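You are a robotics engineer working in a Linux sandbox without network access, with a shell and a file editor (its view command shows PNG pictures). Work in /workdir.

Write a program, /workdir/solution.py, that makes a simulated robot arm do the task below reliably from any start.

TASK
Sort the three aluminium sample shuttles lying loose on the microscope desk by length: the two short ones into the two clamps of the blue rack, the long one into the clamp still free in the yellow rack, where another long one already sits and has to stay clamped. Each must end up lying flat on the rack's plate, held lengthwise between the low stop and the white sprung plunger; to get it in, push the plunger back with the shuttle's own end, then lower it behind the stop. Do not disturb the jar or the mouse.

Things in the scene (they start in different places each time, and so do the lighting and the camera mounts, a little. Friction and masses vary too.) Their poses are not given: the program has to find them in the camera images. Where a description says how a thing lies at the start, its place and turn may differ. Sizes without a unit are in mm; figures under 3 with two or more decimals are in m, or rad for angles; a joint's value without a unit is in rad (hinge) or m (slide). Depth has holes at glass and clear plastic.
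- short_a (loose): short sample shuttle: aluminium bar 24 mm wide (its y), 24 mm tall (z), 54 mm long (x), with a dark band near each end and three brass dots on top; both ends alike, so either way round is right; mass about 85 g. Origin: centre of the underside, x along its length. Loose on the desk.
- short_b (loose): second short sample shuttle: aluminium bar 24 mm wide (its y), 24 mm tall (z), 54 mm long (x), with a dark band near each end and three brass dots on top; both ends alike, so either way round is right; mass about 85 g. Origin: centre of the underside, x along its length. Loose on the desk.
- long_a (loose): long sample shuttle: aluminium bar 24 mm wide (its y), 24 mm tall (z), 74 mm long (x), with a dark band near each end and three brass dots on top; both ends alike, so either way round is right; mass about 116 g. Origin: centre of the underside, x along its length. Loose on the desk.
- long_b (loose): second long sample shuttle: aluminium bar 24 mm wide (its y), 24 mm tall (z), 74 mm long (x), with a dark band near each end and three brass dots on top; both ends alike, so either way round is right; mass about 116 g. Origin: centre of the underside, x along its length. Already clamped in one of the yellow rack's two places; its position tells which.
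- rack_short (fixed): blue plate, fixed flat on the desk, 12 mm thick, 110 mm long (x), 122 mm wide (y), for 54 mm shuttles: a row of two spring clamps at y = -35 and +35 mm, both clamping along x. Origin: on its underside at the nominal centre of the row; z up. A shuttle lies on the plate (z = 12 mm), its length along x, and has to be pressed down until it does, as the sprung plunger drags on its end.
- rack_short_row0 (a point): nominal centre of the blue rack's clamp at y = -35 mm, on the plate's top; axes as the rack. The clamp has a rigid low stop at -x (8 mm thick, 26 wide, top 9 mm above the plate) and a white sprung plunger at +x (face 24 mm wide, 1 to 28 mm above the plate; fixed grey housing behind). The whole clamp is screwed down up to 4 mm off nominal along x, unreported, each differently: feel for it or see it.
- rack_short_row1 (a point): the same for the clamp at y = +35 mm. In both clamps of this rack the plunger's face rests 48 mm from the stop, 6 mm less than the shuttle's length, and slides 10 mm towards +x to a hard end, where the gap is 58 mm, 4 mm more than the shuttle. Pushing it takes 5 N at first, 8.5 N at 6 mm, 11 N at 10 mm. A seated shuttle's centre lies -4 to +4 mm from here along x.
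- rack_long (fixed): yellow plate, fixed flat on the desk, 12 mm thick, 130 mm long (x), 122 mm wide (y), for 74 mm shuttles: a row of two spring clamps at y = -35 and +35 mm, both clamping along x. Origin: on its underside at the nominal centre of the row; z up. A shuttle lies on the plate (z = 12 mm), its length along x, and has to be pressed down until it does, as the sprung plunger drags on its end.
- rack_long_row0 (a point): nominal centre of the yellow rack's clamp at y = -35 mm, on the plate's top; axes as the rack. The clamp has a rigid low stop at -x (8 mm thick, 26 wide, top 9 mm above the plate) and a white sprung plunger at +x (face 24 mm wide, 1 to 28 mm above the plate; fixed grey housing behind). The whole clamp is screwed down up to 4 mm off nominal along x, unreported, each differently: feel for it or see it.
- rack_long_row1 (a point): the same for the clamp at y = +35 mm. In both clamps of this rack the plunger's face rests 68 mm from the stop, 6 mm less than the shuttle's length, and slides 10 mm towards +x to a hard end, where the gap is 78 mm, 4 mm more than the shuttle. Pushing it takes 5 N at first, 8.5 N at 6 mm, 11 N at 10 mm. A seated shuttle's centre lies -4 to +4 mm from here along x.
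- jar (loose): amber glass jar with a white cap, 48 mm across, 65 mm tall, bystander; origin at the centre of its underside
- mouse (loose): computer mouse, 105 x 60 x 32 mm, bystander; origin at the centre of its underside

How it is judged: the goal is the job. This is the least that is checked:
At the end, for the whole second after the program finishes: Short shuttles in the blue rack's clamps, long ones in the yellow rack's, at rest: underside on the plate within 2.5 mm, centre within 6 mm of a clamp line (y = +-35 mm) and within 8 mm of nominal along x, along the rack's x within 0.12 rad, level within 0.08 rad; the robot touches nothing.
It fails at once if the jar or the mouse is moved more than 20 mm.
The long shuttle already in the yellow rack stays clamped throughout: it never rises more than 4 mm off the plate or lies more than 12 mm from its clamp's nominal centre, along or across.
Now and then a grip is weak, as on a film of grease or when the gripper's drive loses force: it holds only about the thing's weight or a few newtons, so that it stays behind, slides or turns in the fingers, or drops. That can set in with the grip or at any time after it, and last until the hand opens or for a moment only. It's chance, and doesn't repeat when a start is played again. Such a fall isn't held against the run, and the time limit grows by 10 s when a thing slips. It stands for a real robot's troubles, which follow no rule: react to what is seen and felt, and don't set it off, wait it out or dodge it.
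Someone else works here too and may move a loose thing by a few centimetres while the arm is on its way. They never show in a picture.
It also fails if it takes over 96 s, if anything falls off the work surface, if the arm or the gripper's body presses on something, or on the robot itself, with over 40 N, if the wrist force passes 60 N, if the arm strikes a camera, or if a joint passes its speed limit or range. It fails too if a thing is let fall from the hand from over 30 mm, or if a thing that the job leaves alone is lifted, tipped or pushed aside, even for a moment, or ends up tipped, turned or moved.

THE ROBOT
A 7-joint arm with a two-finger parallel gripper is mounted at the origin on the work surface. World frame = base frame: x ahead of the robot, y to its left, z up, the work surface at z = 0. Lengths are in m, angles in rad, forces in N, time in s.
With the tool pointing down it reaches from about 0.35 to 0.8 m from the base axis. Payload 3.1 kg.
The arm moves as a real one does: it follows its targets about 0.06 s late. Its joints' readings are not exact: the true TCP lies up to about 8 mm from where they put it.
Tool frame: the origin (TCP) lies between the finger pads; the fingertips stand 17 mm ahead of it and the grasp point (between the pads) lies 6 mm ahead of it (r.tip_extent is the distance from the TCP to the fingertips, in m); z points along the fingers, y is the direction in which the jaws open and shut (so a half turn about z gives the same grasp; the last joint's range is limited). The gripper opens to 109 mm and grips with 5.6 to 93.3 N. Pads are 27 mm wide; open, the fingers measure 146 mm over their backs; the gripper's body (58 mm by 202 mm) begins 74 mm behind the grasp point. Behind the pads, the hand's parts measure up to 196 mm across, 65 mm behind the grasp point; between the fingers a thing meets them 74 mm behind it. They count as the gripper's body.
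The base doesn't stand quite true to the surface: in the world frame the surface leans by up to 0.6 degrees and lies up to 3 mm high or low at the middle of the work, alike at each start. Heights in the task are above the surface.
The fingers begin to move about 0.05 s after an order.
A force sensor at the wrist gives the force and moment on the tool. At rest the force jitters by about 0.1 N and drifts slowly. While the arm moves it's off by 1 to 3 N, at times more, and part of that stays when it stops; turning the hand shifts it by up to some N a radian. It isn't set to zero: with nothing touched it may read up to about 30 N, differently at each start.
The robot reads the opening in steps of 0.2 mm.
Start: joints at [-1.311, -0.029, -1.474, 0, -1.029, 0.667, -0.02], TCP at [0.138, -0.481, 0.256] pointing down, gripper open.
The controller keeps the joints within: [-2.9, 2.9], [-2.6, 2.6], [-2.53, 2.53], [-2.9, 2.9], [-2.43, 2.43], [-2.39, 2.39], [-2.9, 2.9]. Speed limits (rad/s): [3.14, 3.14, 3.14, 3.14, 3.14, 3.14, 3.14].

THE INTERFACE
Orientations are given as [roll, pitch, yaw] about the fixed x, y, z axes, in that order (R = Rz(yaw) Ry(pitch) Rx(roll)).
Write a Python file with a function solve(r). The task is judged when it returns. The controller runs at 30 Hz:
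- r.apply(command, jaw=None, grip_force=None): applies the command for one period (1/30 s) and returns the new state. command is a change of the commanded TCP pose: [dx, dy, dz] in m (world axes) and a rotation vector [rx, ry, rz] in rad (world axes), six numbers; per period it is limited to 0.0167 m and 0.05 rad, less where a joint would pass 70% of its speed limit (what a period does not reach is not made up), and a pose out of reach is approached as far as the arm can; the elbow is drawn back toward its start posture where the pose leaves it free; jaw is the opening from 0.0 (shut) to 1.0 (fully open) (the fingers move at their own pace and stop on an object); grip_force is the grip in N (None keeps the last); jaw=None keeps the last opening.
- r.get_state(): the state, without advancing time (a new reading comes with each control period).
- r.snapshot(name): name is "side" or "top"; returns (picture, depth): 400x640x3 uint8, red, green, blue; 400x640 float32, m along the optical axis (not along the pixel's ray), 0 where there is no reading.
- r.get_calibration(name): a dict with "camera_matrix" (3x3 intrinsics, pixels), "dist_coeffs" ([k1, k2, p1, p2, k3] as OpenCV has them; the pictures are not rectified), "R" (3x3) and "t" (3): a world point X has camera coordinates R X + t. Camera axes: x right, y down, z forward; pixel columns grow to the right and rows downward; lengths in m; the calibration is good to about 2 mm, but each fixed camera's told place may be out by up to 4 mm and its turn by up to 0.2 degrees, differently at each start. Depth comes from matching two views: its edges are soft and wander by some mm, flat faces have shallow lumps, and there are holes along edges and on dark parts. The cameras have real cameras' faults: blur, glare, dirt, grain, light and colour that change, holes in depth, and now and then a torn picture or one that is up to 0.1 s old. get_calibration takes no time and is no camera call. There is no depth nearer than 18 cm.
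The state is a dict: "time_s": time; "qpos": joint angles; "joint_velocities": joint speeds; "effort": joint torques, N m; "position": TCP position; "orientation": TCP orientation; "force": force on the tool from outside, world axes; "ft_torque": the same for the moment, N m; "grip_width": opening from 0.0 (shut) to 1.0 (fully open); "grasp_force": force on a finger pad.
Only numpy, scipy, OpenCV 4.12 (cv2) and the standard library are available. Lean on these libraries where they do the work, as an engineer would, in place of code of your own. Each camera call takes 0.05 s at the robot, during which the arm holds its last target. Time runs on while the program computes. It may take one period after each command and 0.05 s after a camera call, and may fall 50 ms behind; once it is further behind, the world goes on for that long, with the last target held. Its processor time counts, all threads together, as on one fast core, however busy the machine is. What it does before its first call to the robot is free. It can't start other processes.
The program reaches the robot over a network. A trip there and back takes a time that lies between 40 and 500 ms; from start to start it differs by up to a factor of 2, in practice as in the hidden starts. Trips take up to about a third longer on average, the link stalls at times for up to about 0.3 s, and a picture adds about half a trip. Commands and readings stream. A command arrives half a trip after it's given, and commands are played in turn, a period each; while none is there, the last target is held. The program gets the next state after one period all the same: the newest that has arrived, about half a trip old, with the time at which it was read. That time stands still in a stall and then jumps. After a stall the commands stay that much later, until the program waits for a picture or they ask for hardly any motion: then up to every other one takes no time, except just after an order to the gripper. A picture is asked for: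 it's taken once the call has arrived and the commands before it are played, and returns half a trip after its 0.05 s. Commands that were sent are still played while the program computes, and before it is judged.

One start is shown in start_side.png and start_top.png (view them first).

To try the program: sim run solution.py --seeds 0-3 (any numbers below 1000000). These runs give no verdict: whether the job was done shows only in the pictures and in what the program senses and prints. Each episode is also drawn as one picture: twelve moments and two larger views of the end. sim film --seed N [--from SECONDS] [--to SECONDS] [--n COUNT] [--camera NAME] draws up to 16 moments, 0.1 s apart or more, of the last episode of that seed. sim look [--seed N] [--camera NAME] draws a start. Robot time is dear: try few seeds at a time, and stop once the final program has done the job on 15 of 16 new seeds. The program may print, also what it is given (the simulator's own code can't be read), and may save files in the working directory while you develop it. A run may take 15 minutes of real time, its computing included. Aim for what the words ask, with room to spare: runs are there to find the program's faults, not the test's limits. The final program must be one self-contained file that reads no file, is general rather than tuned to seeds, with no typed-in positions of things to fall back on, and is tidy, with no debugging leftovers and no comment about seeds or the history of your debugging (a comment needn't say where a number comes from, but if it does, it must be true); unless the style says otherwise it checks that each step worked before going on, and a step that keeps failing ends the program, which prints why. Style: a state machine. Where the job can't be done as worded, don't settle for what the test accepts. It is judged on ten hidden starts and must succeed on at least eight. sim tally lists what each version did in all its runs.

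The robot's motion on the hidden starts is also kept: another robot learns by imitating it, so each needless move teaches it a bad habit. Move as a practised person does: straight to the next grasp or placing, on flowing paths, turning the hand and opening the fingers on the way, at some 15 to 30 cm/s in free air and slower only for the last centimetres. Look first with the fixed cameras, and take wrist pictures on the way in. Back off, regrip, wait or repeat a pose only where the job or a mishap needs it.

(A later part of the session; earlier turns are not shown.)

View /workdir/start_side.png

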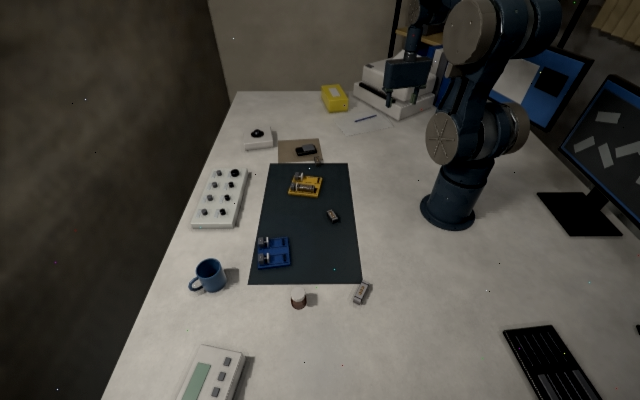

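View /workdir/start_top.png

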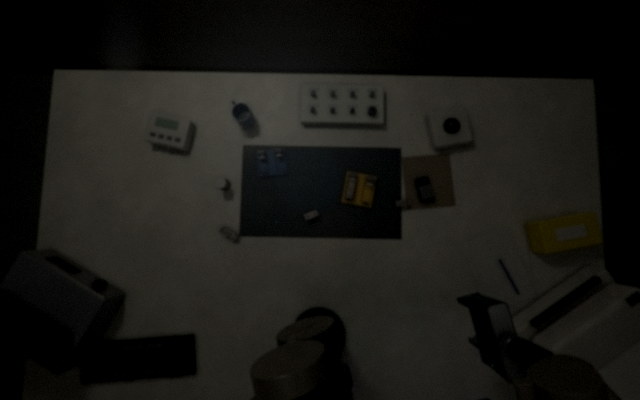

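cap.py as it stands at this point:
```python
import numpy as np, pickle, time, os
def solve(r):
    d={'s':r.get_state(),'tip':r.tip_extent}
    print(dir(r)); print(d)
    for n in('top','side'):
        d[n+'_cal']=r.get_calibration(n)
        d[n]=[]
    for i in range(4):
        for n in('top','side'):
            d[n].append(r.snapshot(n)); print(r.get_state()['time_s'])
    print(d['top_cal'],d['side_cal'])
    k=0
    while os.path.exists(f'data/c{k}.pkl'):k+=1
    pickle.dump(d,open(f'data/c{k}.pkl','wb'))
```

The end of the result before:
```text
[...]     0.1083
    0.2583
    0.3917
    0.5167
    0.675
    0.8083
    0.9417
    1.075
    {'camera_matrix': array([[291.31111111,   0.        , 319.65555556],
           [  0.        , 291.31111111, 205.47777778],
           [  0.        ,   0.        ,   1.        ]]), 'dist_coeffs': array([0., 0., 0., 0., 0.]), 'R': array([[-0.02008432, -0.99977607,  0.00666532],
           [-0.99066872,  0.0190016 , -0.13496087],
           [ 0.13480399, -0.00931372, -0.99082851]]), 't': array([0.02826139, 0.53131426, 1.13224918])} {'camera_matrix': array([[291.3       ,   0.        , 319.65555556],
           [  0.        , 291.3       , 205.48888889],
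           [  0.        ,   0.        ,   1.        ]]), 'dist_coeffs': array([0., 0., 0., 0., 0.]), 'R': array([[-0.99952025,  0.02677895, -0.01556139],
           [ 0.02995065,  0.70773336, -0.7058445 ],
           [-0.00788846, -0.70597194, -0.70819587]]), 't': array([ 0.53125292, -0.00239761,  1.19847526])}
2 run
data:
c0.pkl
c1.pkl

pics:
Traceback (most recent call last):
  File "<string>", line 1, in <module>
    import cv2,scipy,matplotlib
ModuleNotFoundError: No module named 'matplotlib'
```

```bash
cd /workdir; sim run cap.py --seeds 2-9 | grep seed; ls pics; cat > v.py <<'E'
import pickle,numpy as np,cv2,sys
def cloud(dep,cal):
    K=cal['camera_matrix'];v,u=np.mgrid[:400,:640]
    P=np.stack([(u-K[0,2])/K[0,0]*dep,(v-K[1,2])/K[1,1]*dep,dep],-1)
    return (P-cal['t'])@cal['R']
for k in map(int,sys.argv[1:]):
    d=pickle.load(open(f'data/c{k}.pkl','rb'))
    rows=[]
    for n,(x0,y0) in (('top',(195,120)),('side',(185,140))):
        im,dep=d[n][0]
        z=cloud(dep,d[n+'_cal'])[...,2]
        zc=cv2.applyColorMap(np.clip((z+.01)/.06*255,0,255).astype(np.uint8),cv2.COLORMAP_JET);zc[dep==0]=0
        g=np.clip(im[...,::-1]*(170/np.median(im[150:300,200:450].max(2))/2 if 0 else 200/np.percentile(im[150:300,200:450],90)),0,255).astype(np.uint8)
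        rows.append(np.hstack([cv2.resize(a[y0:y0+(140 if n=='top' else 180),x0:x0+260],None,fx=3.5,fy=3.5,interpolation=cv2.INTER_NEAREST) for a in(g,zc)]))
    cv2.imwrite(f'pics/v{k}.png',np.vstack(rows))
E
python3 v.py 0 1 2 3
```

View /workdir/pics/v0.png

View /workdir/pics/v1.png

```text
seed 2: ran (2.66 s)
seed 3: ran (2.54 s)
seed 4: ran (2.73 s)
seed 5: ran (2.88 s)
seed 6: ran (2.53 s)
seed 7: ran (2.49 s)
seed 8: ran (2.54 s)
seed 9: ran (2.41 s)
```

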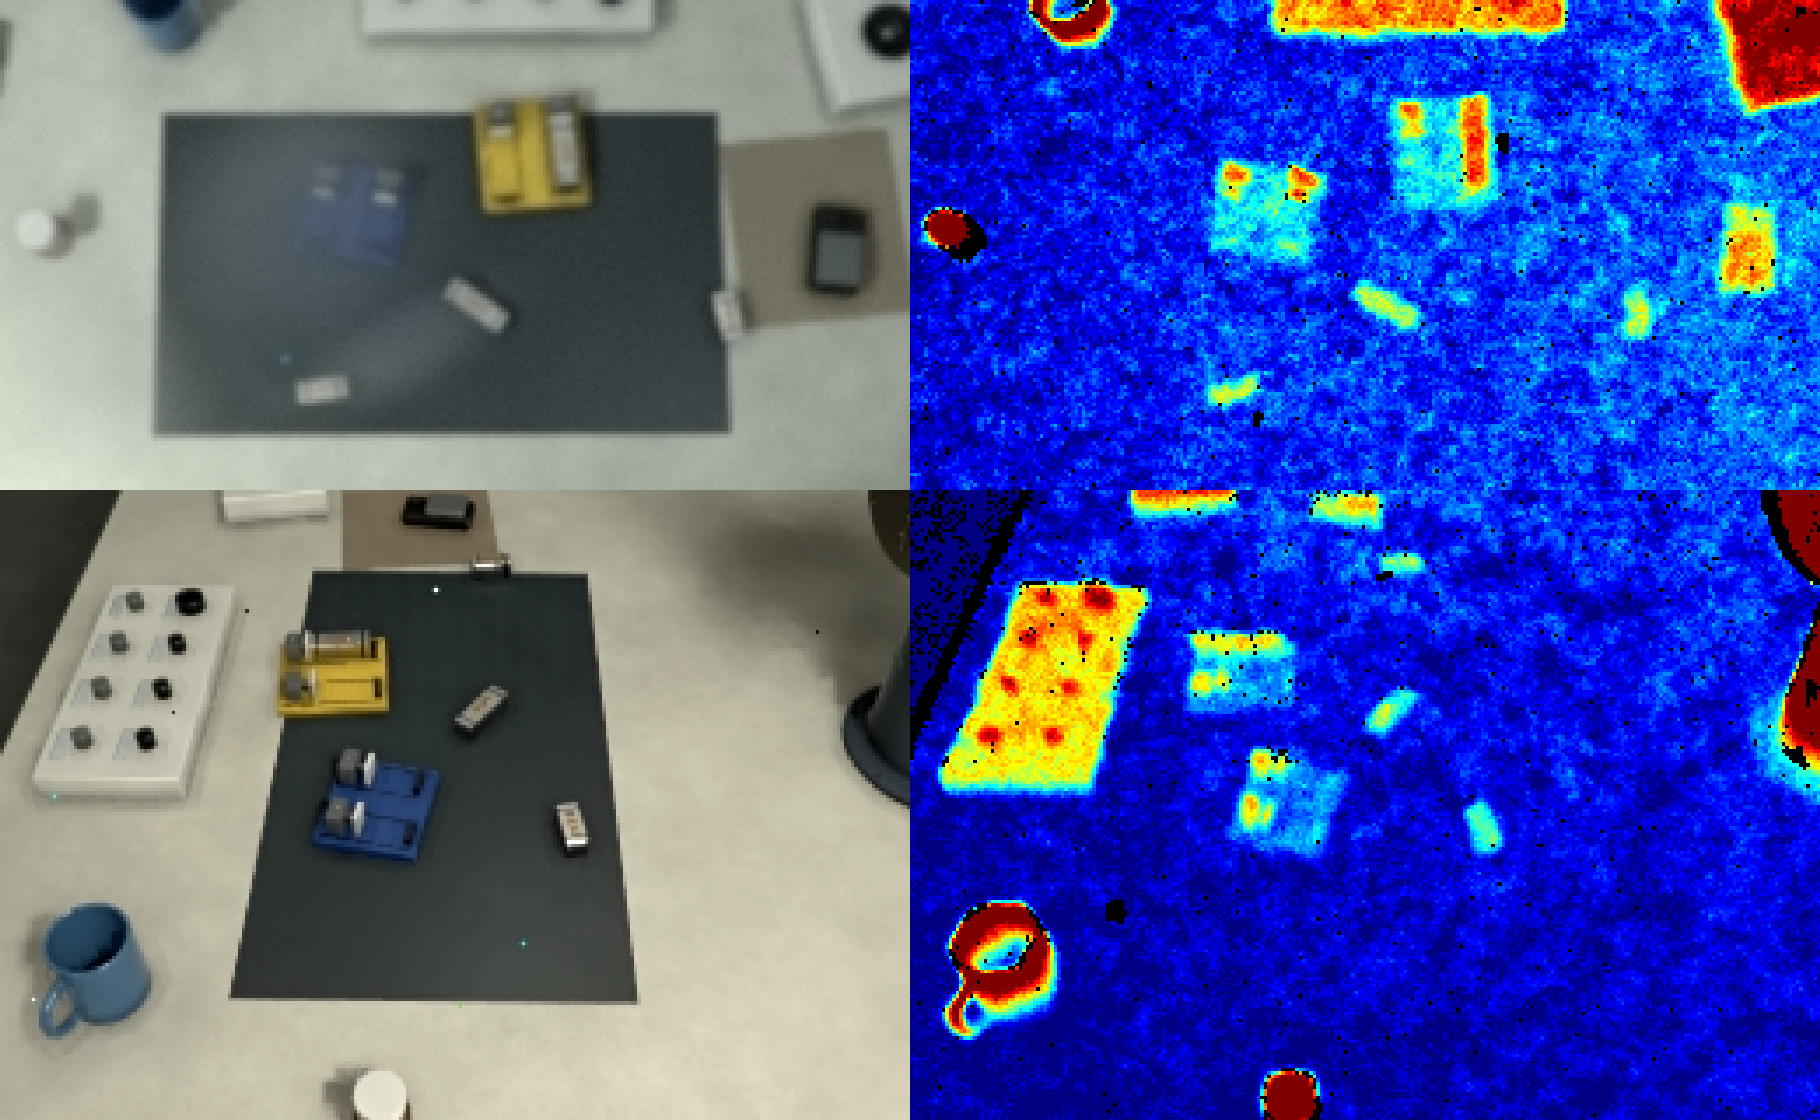

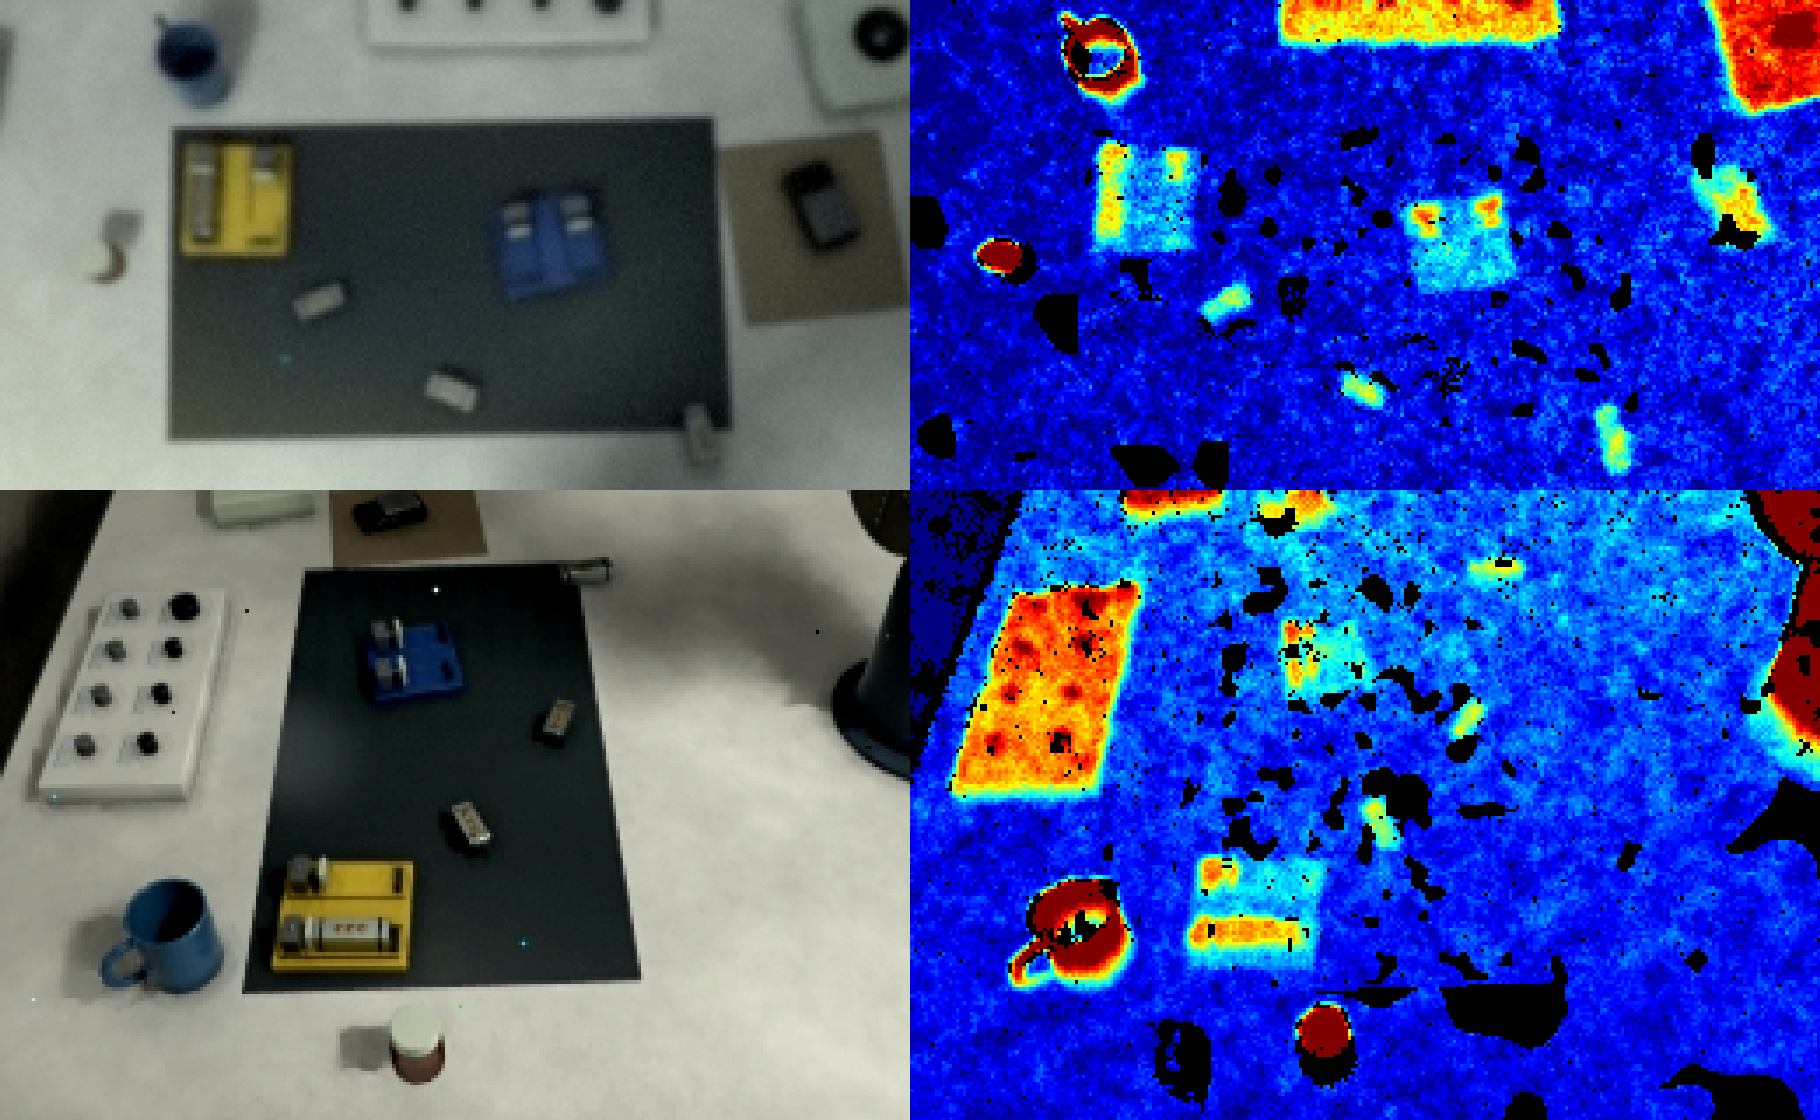

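```bash
cd /workdir; cat > v2.py <<'E'
import pickle,numpy as np,cv2,sys
from v import cloud
E
sed -i 's/^for k in map(int,sys.argv\[1:\]):/for k in (map(int,sys.argv[1:]) if __name__=="__main__" else []):/' v.py
cat >> v2.py <<'E'
res=.0012
X,Y=np.meshgrid(np.arange(.80,.25,-res),np.arange(.48,-.48,-res),indexing='ij')
def ortho(img,cal,z):
    P=np.stack([X,Y,np.full_like(X,z)],-1)@cal['R'].T+cal['t'];K=cal['camera_matrix']
    return cv2.remap(img,(P[...,0]/P[...,2]*K[0,0]+K[0,2]).astype('f'),(P[...,1]/P[...,2]*K[1,1]+K[1,2]).astype('f'),cv2.INTER_CUBIC)
rows=[]
for k in map(int,sys.argv[1:]):
    d=pickle.load(open(f'data/c{k}.pkl','rb'));row=[]
    for n in('top','side'):
        im=np.mean([a for a,b in d[n]],0).astype('f')
        o=ortho(im,d[n+'_cal'],.02);o=np.clip(o/np.percentile(o,90)*.8,0,1)**.7*255
        row.append(o[...,::-1].astype(np.uint8))
        D=np.array([b for a,b in d[n]]);ok=(D>0).all(0)[150:280,200:450]
        e=D[:,150:280,200:450][:,ok]
        print(k,n,[round(a.mean(),1) for a,b in d[n]],'temporal',np.median(e.std(0,ddof=1)).round(4),'cam',(-d[n+'_cal']['t']@d[n+'_cal']['R']).round(3))
    rows.append(np.hstack(row))
cv2.imwrite('pics/o.png',np.vstack(rows))
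E
python3 v2.py 2 3 4; cp pics/o.png pics/o1.png;python3 v2.py 5 6 7; cp pics/o.png pics/o2.png; python3 v2.py 8 9 0
```

View /workdir/pics/o1.png

View /workdir/pics/o2.png

View /workdir/pics/o.png

```text
2 top [np.float64(75.7), np.float64(78.7), np.float64(81.7), np.float64(78.6)] temporal 0.0031 cam [0.375 0.016 1.198]
2 side [np.float64(29.1), np.float64(29.1), np.float64(29.0), np.float64(28.9)] temporal 0.0033 cam [0.556 0.807 0.87 ]
3 top [np.float64(91.7), np.float64(90.9), np.float64(89.0), np.float64(89.0)] temporal 0.0031 cam [0.397 0.03  1.198]
3 side [np.float64(36.5), np.float64(36.4), np.float64(36.5), np.float64(36.4)] temporal 0.0033 cam [0.521 0.841 0.841]
4 top [np.float64(55.4), np.float64(58.4), np.float64(55.2), np.float64(55.8)] temporal 0.0031 cam [0.384 0.047 1.196]
4 side [np.float64(99.9), np.float64(99.8), np.float64(100.0), np.float64(99.9)] temporal 0.0033 cam [0.536 0.836 0.877]
5 top [np.float64(96.8), np.float64(94.3), np.float64(94.3), np.float64(94.3)] temporal 0.0031 cam [0.383 0.041 1.185]
5 side [np.float64(158.6), np.float64(158.6), np.float64(158.6), np.float64(158.6)] temporal 0.0033 cam [0.525 0.83  0.86 ]
6 top [np.float64(72.8), np.float64(72.3), np.float64(73.7), np.float64(72.4)] temporal 0.003 cam [0.411 0.015 1.186]
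6 side [np.float64(111.1), np.float64(110.8), np.float64(110.9), np.float64(110.9)] temporal 0.0033 cam [0.542 0.818 0.853]
7 top [np.float64(89.2), np.float64(84.4), np.float64(82.8), np.float64(86.6)] temporal 0.003 cam [0.372 0.02  1.177]
7 side [np.float64(124.6), np.float64(124.5), np.float64(124.4), np.float64(124.7)] temporal 0.0031 cam [0.523 0.814 0.861]
8 top [np.float64(149.3), np.float64(141.5), np.float64(141.3), np.float64(141.5)] temporal 0.0032 cam [0.382 0.028 1.197]
8 side [np.float64(94.5), np.float64(94.3), np.float64(94.3), np.float64(94.5)] temporal 0.0033 cam [0.555 0.835 0.864]
9 top [np.float64(30.5), np.float64(30.7), np.float64(30.5), np.float64(31.4)] temporal 0.003 cam [0.405 0.039 1.187]
9 side [np.float64(105.2), np.float64(105.2), np.float64(105.2), np.float64(105.3)] temporal 0.0033 cam [0.556 0.822 0.878]
0 top [np.float64(95.6), np.float64(99.7), np.float64(95.6), np.float64(95.6)] temporal 0.003 cam [0.389 0.019 1.171]
0 side [np.float64(103.7), np.float64(103.6), np.float64(103.6), np.float64(103.6)] temporal 0.0031 cam [0.541 0.819 0.841]
```

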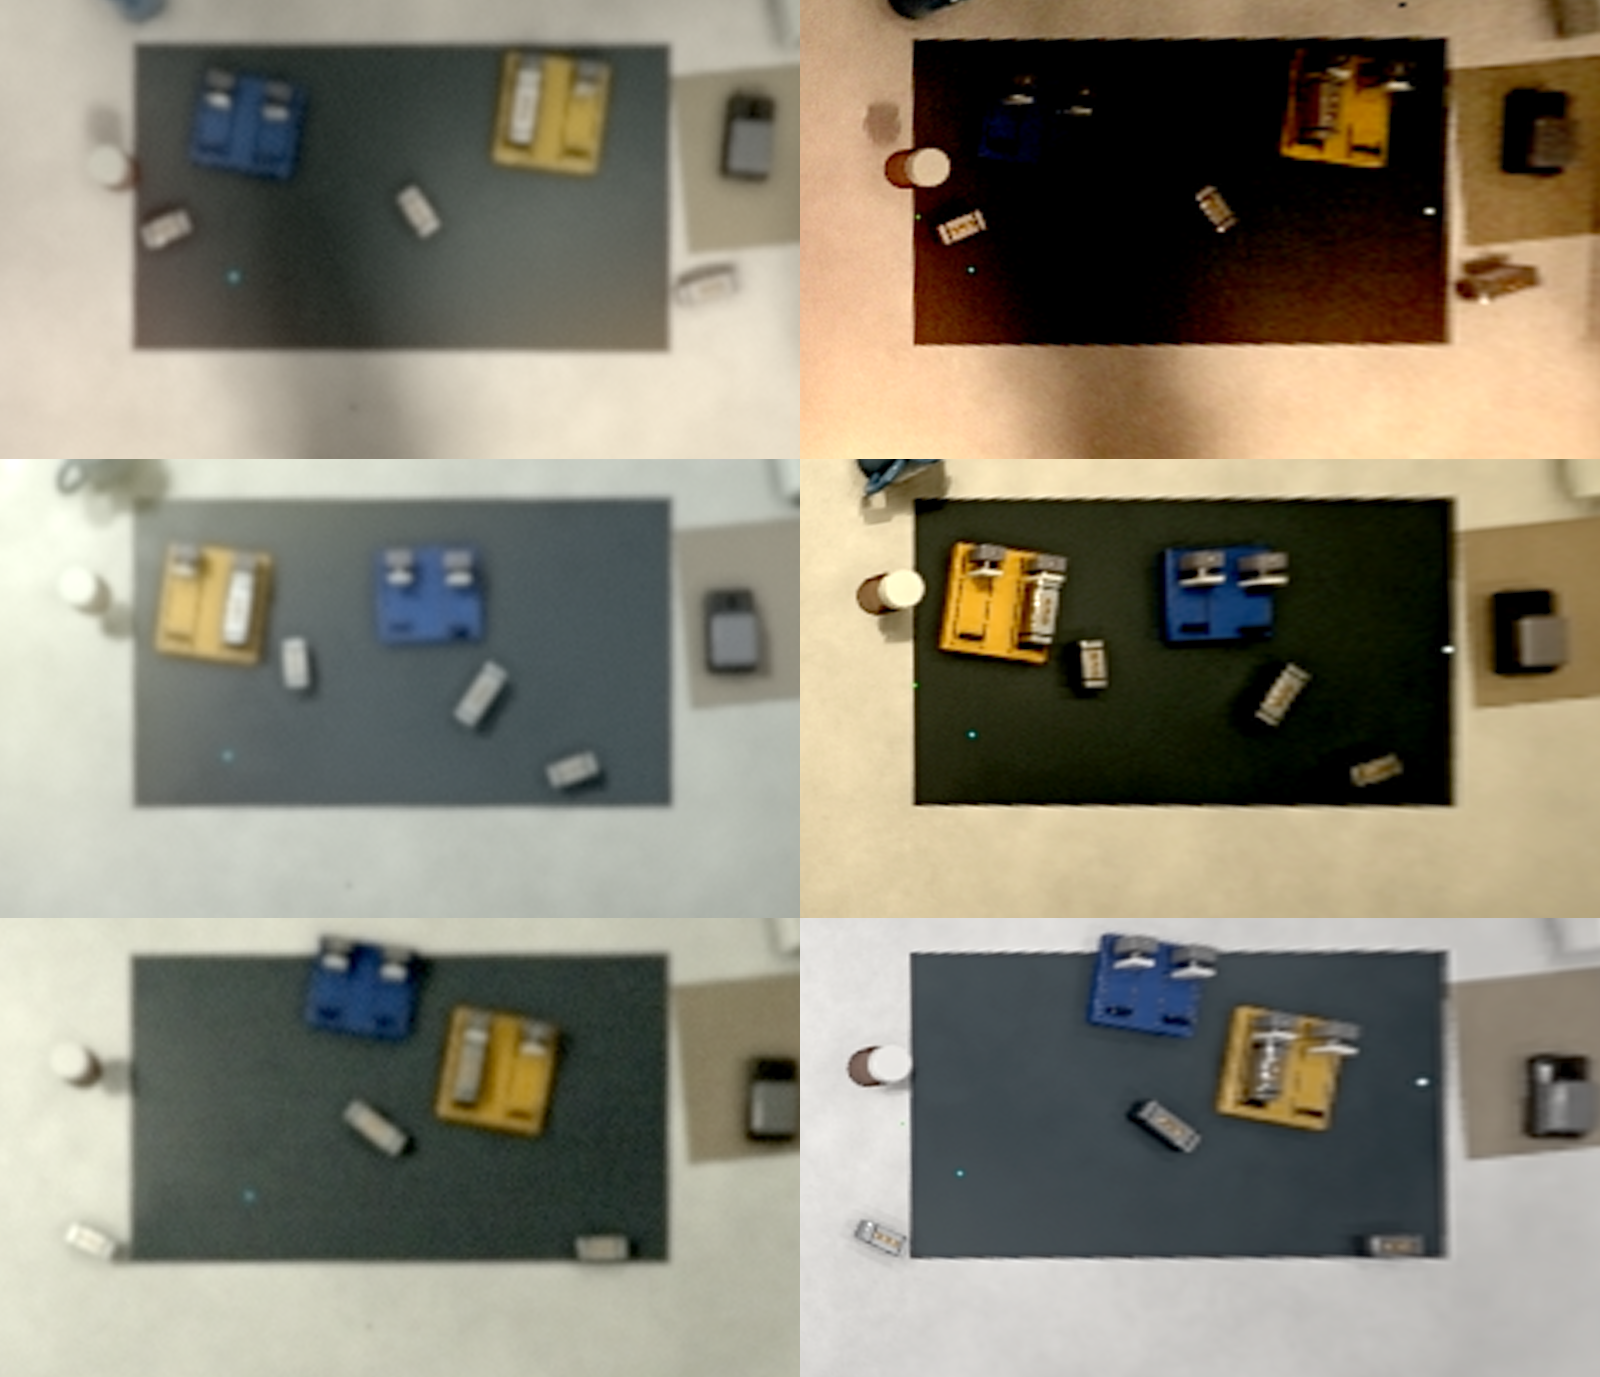

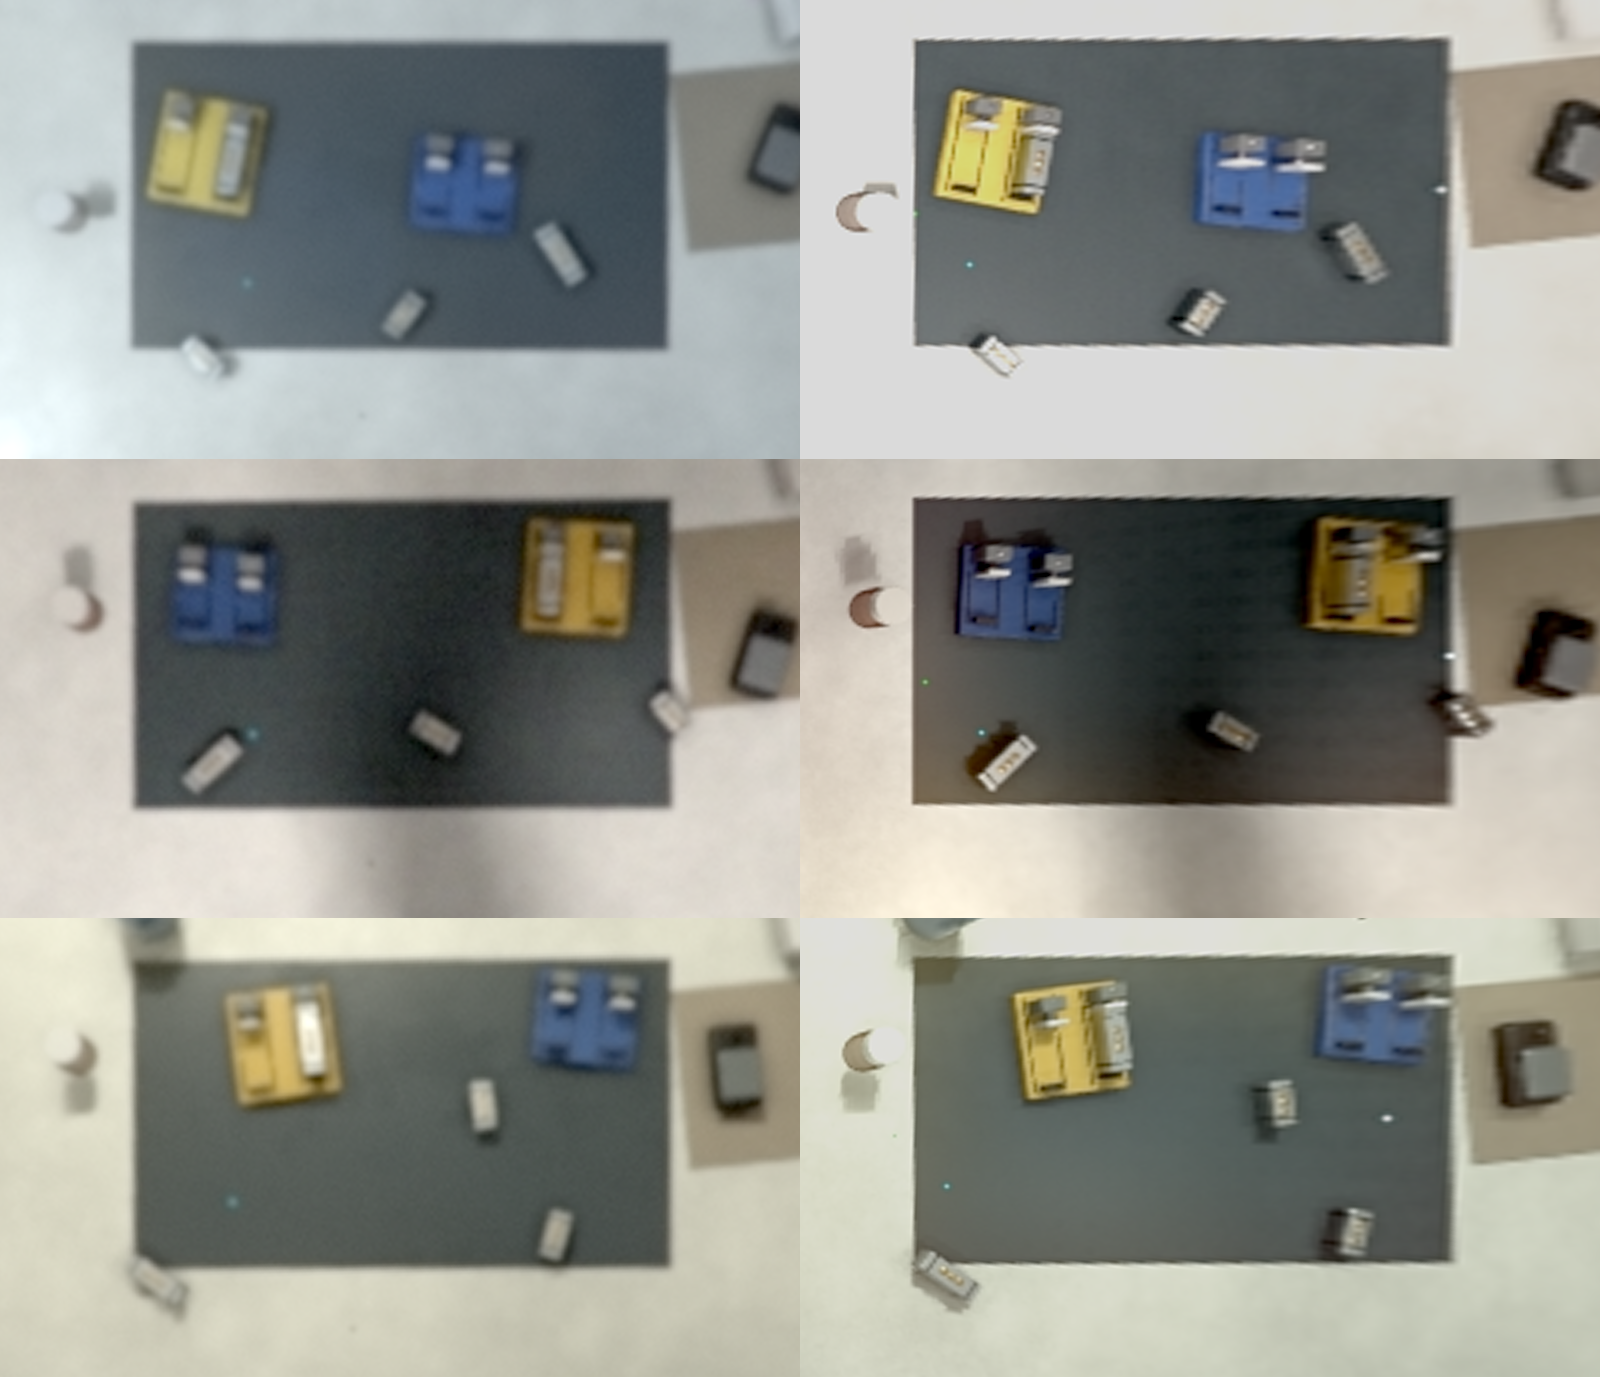

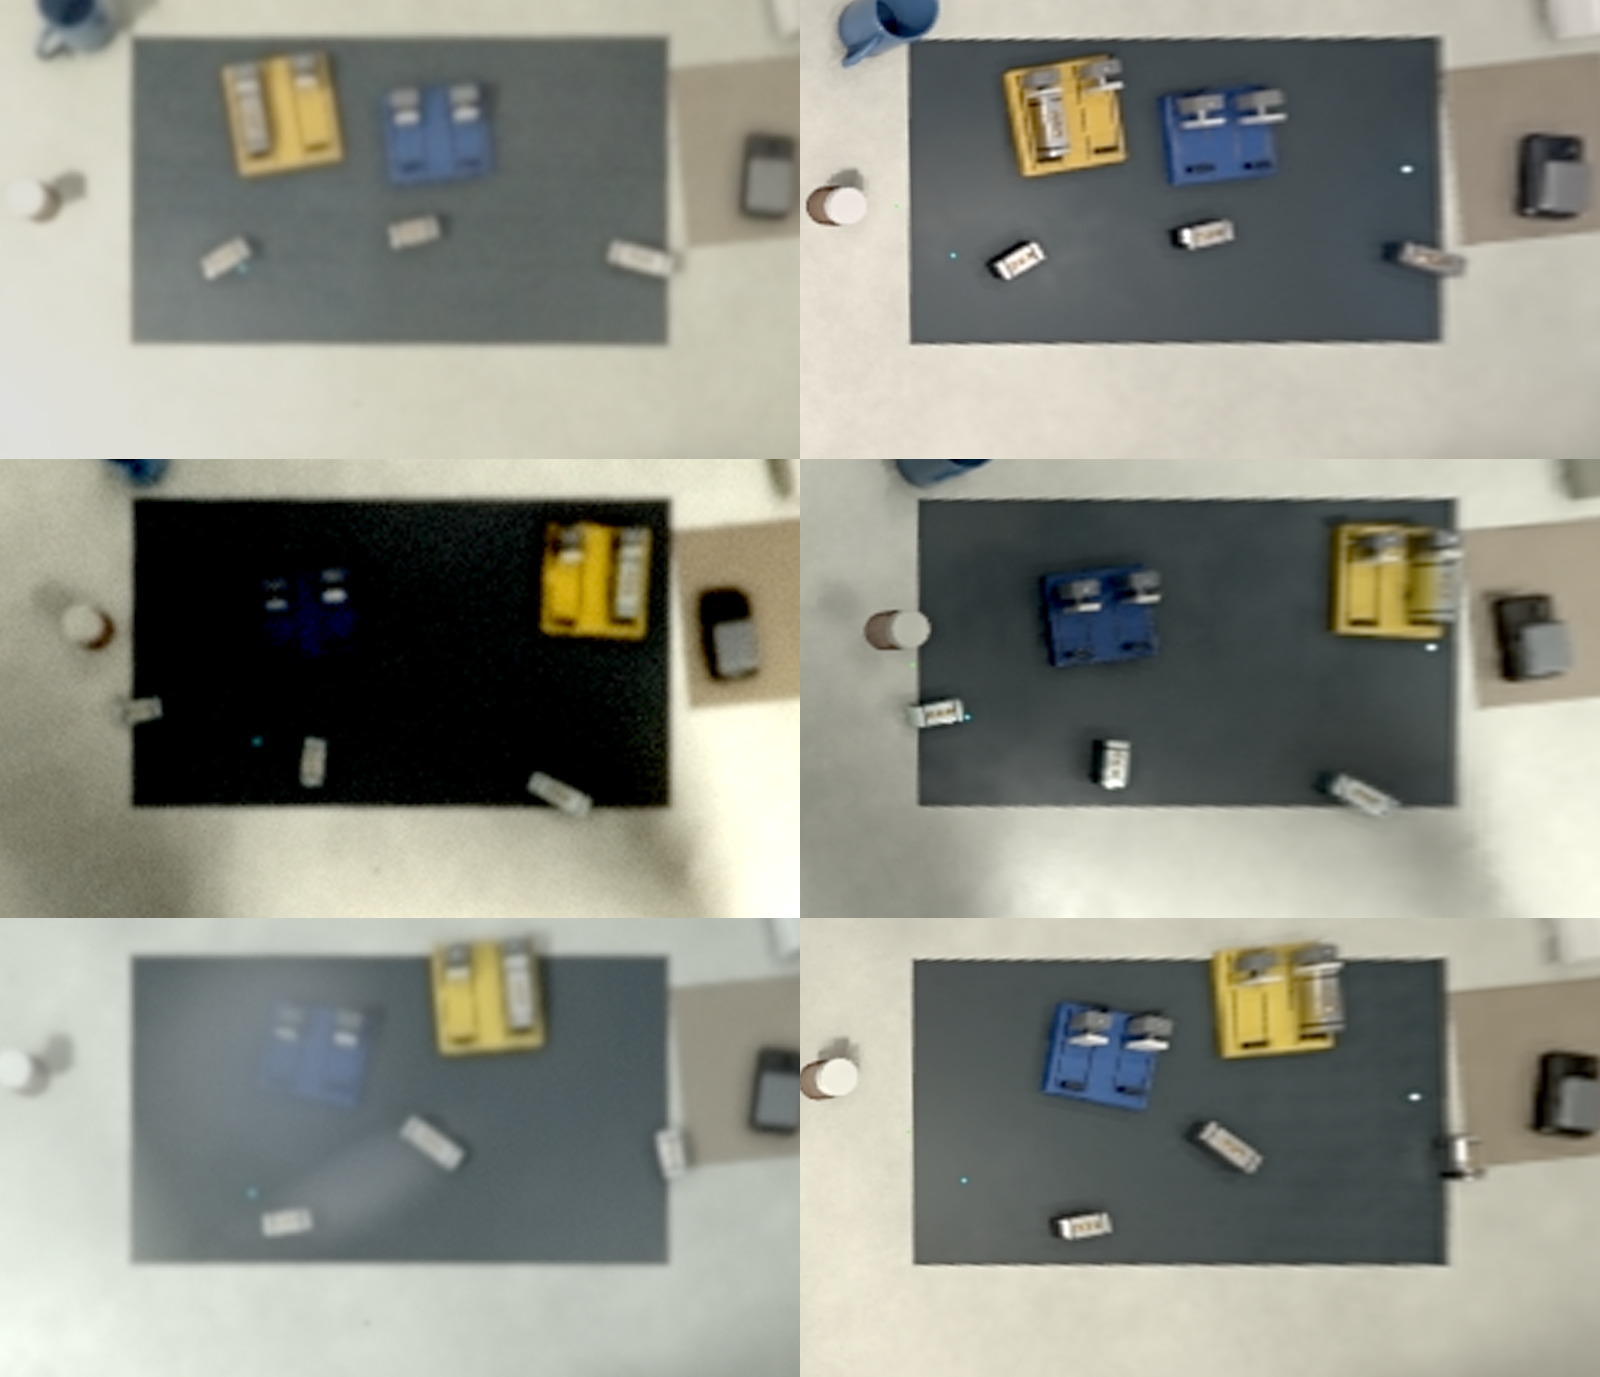

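```bash
cd /workdir; cat > exp1.py <<'E'
import numpy as np, pickle, os
from scipy.spatial.transform import Rotation as Ro
def solve(r):
    s=r.get_state(); d={'shots':[],'log':[]}
    for n in('top','side'):
        d[n+'_cal']=r.get_calibration(n); d[n]=[r.snapshot(n) for i in range(3)]
    p=s['position'].copy();R=Ro.from_euler('xyz',s['orientation'])
    def go(p1,yaw,jaw):
        nonlocal p,R
        R1=Ro.from_euler('xyz',[np.pi,0,yaw]);rv=(R1*R.inv()).as_rotvec();dp=np.array(p1)-p
        n=int(30*max(np.linalg.norm(dp)/.2,np.linalg.norm(rv)/.7,.5))
        u=np.linspace(0,1,n+1);w=np.diff(u**3*(10-15*u+6*u*u))
        for a in w:
            p=p+dp*a
            s=r.apply(np.r_[dp*a,rv*a],jaw=jaw);d['log'].append((p,s))
        R=R1
        for i in range(15):s=r.apply(np.zeros(6));d['log'].append((p,s))
        print(np.round((s['position']-p)*1e3,1),np.round((Ro.from_euler('xyz',s['orientation'])*R.inv()).as_rotvec(),4),s['qpos'].round(2),s['force'].round(1),round(s['grip_width'],3))
        d['shots'].append(dict(s=s,**{n:[r.snapshot(n) for i in range(2)] for n in('top','side')}))
    go([.42,-.3,.12],np.pi-1,.55)
    go([.65,-.25,.10],np.pi,.22)
    go([.65,0,.10],np.pi,.22)
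    go([.65,.25,.10],np.pi,.22)
    go([.45,.25,.10],np.pi+1.2,.55)
    go([.45,0,.10],np.pi-1.5,.55)
    k=0
    while os.path.exists(f'data/e{k}.pkl'):k+=1
    pickle.dump(d,open(f'data/e{k}.pkl','wb'))
E
sim run exp1.py --seeds 0-0 --film; ls pics; sim look --seed 0 --camera x
```

```text
seed 0: ran (20.45 s)
  peaks (forces smoothed over 0.04 s; joint_speed as a share of its limit): {'wrist_N': 4.8, 'joint_speed': 0.38}
  printed:
    [ 1.  -6.7 10. ] [-0.019  -0.0099 -0.0002] [-0.64  0.08 -1.63 -0.01 -0.92  0.49  0.36] [ 2.2  4.7 -7.8] 0.549
    [ 1.1 -6.4  9.8] [-0.0019 -0.021   0.0004] [-0.39  0.62 -1.05  0.01 -0.7   0.75 -0.39] [ 1.5  4.5 -8.1] 0.219
    [ 0.9 -7.4  9.5] [-0.0019 -0.0207 -0.0013] [-0.03  0.48 -1.24 -0.   -0.76  0.65 -0.02] [ 1.7  4.3 -7.7] 0.219
    [ 1.4 -7.5  9.7] [-0.0022 -0.0211 -0.0014] [ 0.35  0.61 -1.07 -0.01 -0.71  0.73  0.35] [ 1.6  4.5 -7.8] 0.219
    [ 1.5 -6.5 10. ] [ 0.0192 -0.01   -0.0001] [ 0.46  0.08 -1.67  0.01 -0.92  0.45 -0.74] [ 1.6  3.6 -7.8] 0.549
    [ 1.1 -6.4  9.8] [-0.0211  0.0003  0.0001] [-0.01 -0.09 -1.83 -0.02 -0.99  0.41  1.49] [ 2.5  4.8 -7.7] 0.549
seed 0 drawn, picture: /workdir/pics/film_11_0.png
1 run
film_11_0.png
o.png
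o1.png
o2.png
v0.png
v1.png
v2.png
v3.png
refused: cameras: side, top
```

View /workdir/pics/film_11_0.png

```bash
cd /workdir; cat > v3.py <<'E'
import pickle,numpy as np,cv2,sys
from v import cloud
d=pickle.load(open(sys.argv[1],'rb'))
cols=[]
for sh in d['shots']:
    col=[]
    for n in('top','side'):
        cal=d[n+'_cal'];K=cal['camera_matrix'];c=K@(cal['R']@(sh['s']['position']+[0,0,.05])+cal['t']);c=c[:2]/c[2]
        im,dep=sh[n][0];z=cloud(dep,cal)[...,2]
        zc=cv2.applyColorMap(np.clip((z+.01)/.35*255,0,255).astype(np.uint8),cv2.COLORMAP_JET);zc[dep==0]=0
        for a in(((im[...,::-1]/255)**.6*255).astype(np.uint8),zc):
            col.append(cv2.resize(cv2.getRectSubPix(a,(110,110),tuple(c.round())),None,fx=3,fy=3,interpolation=cv2.INTER_NEAREST))
    cols.append(np.vstack(col))
cv2.imwrite('pics/h.png',np.hstack(cols))
E
python3 v3.py data/e0.pkl
```

View /workdir/pics/h.png

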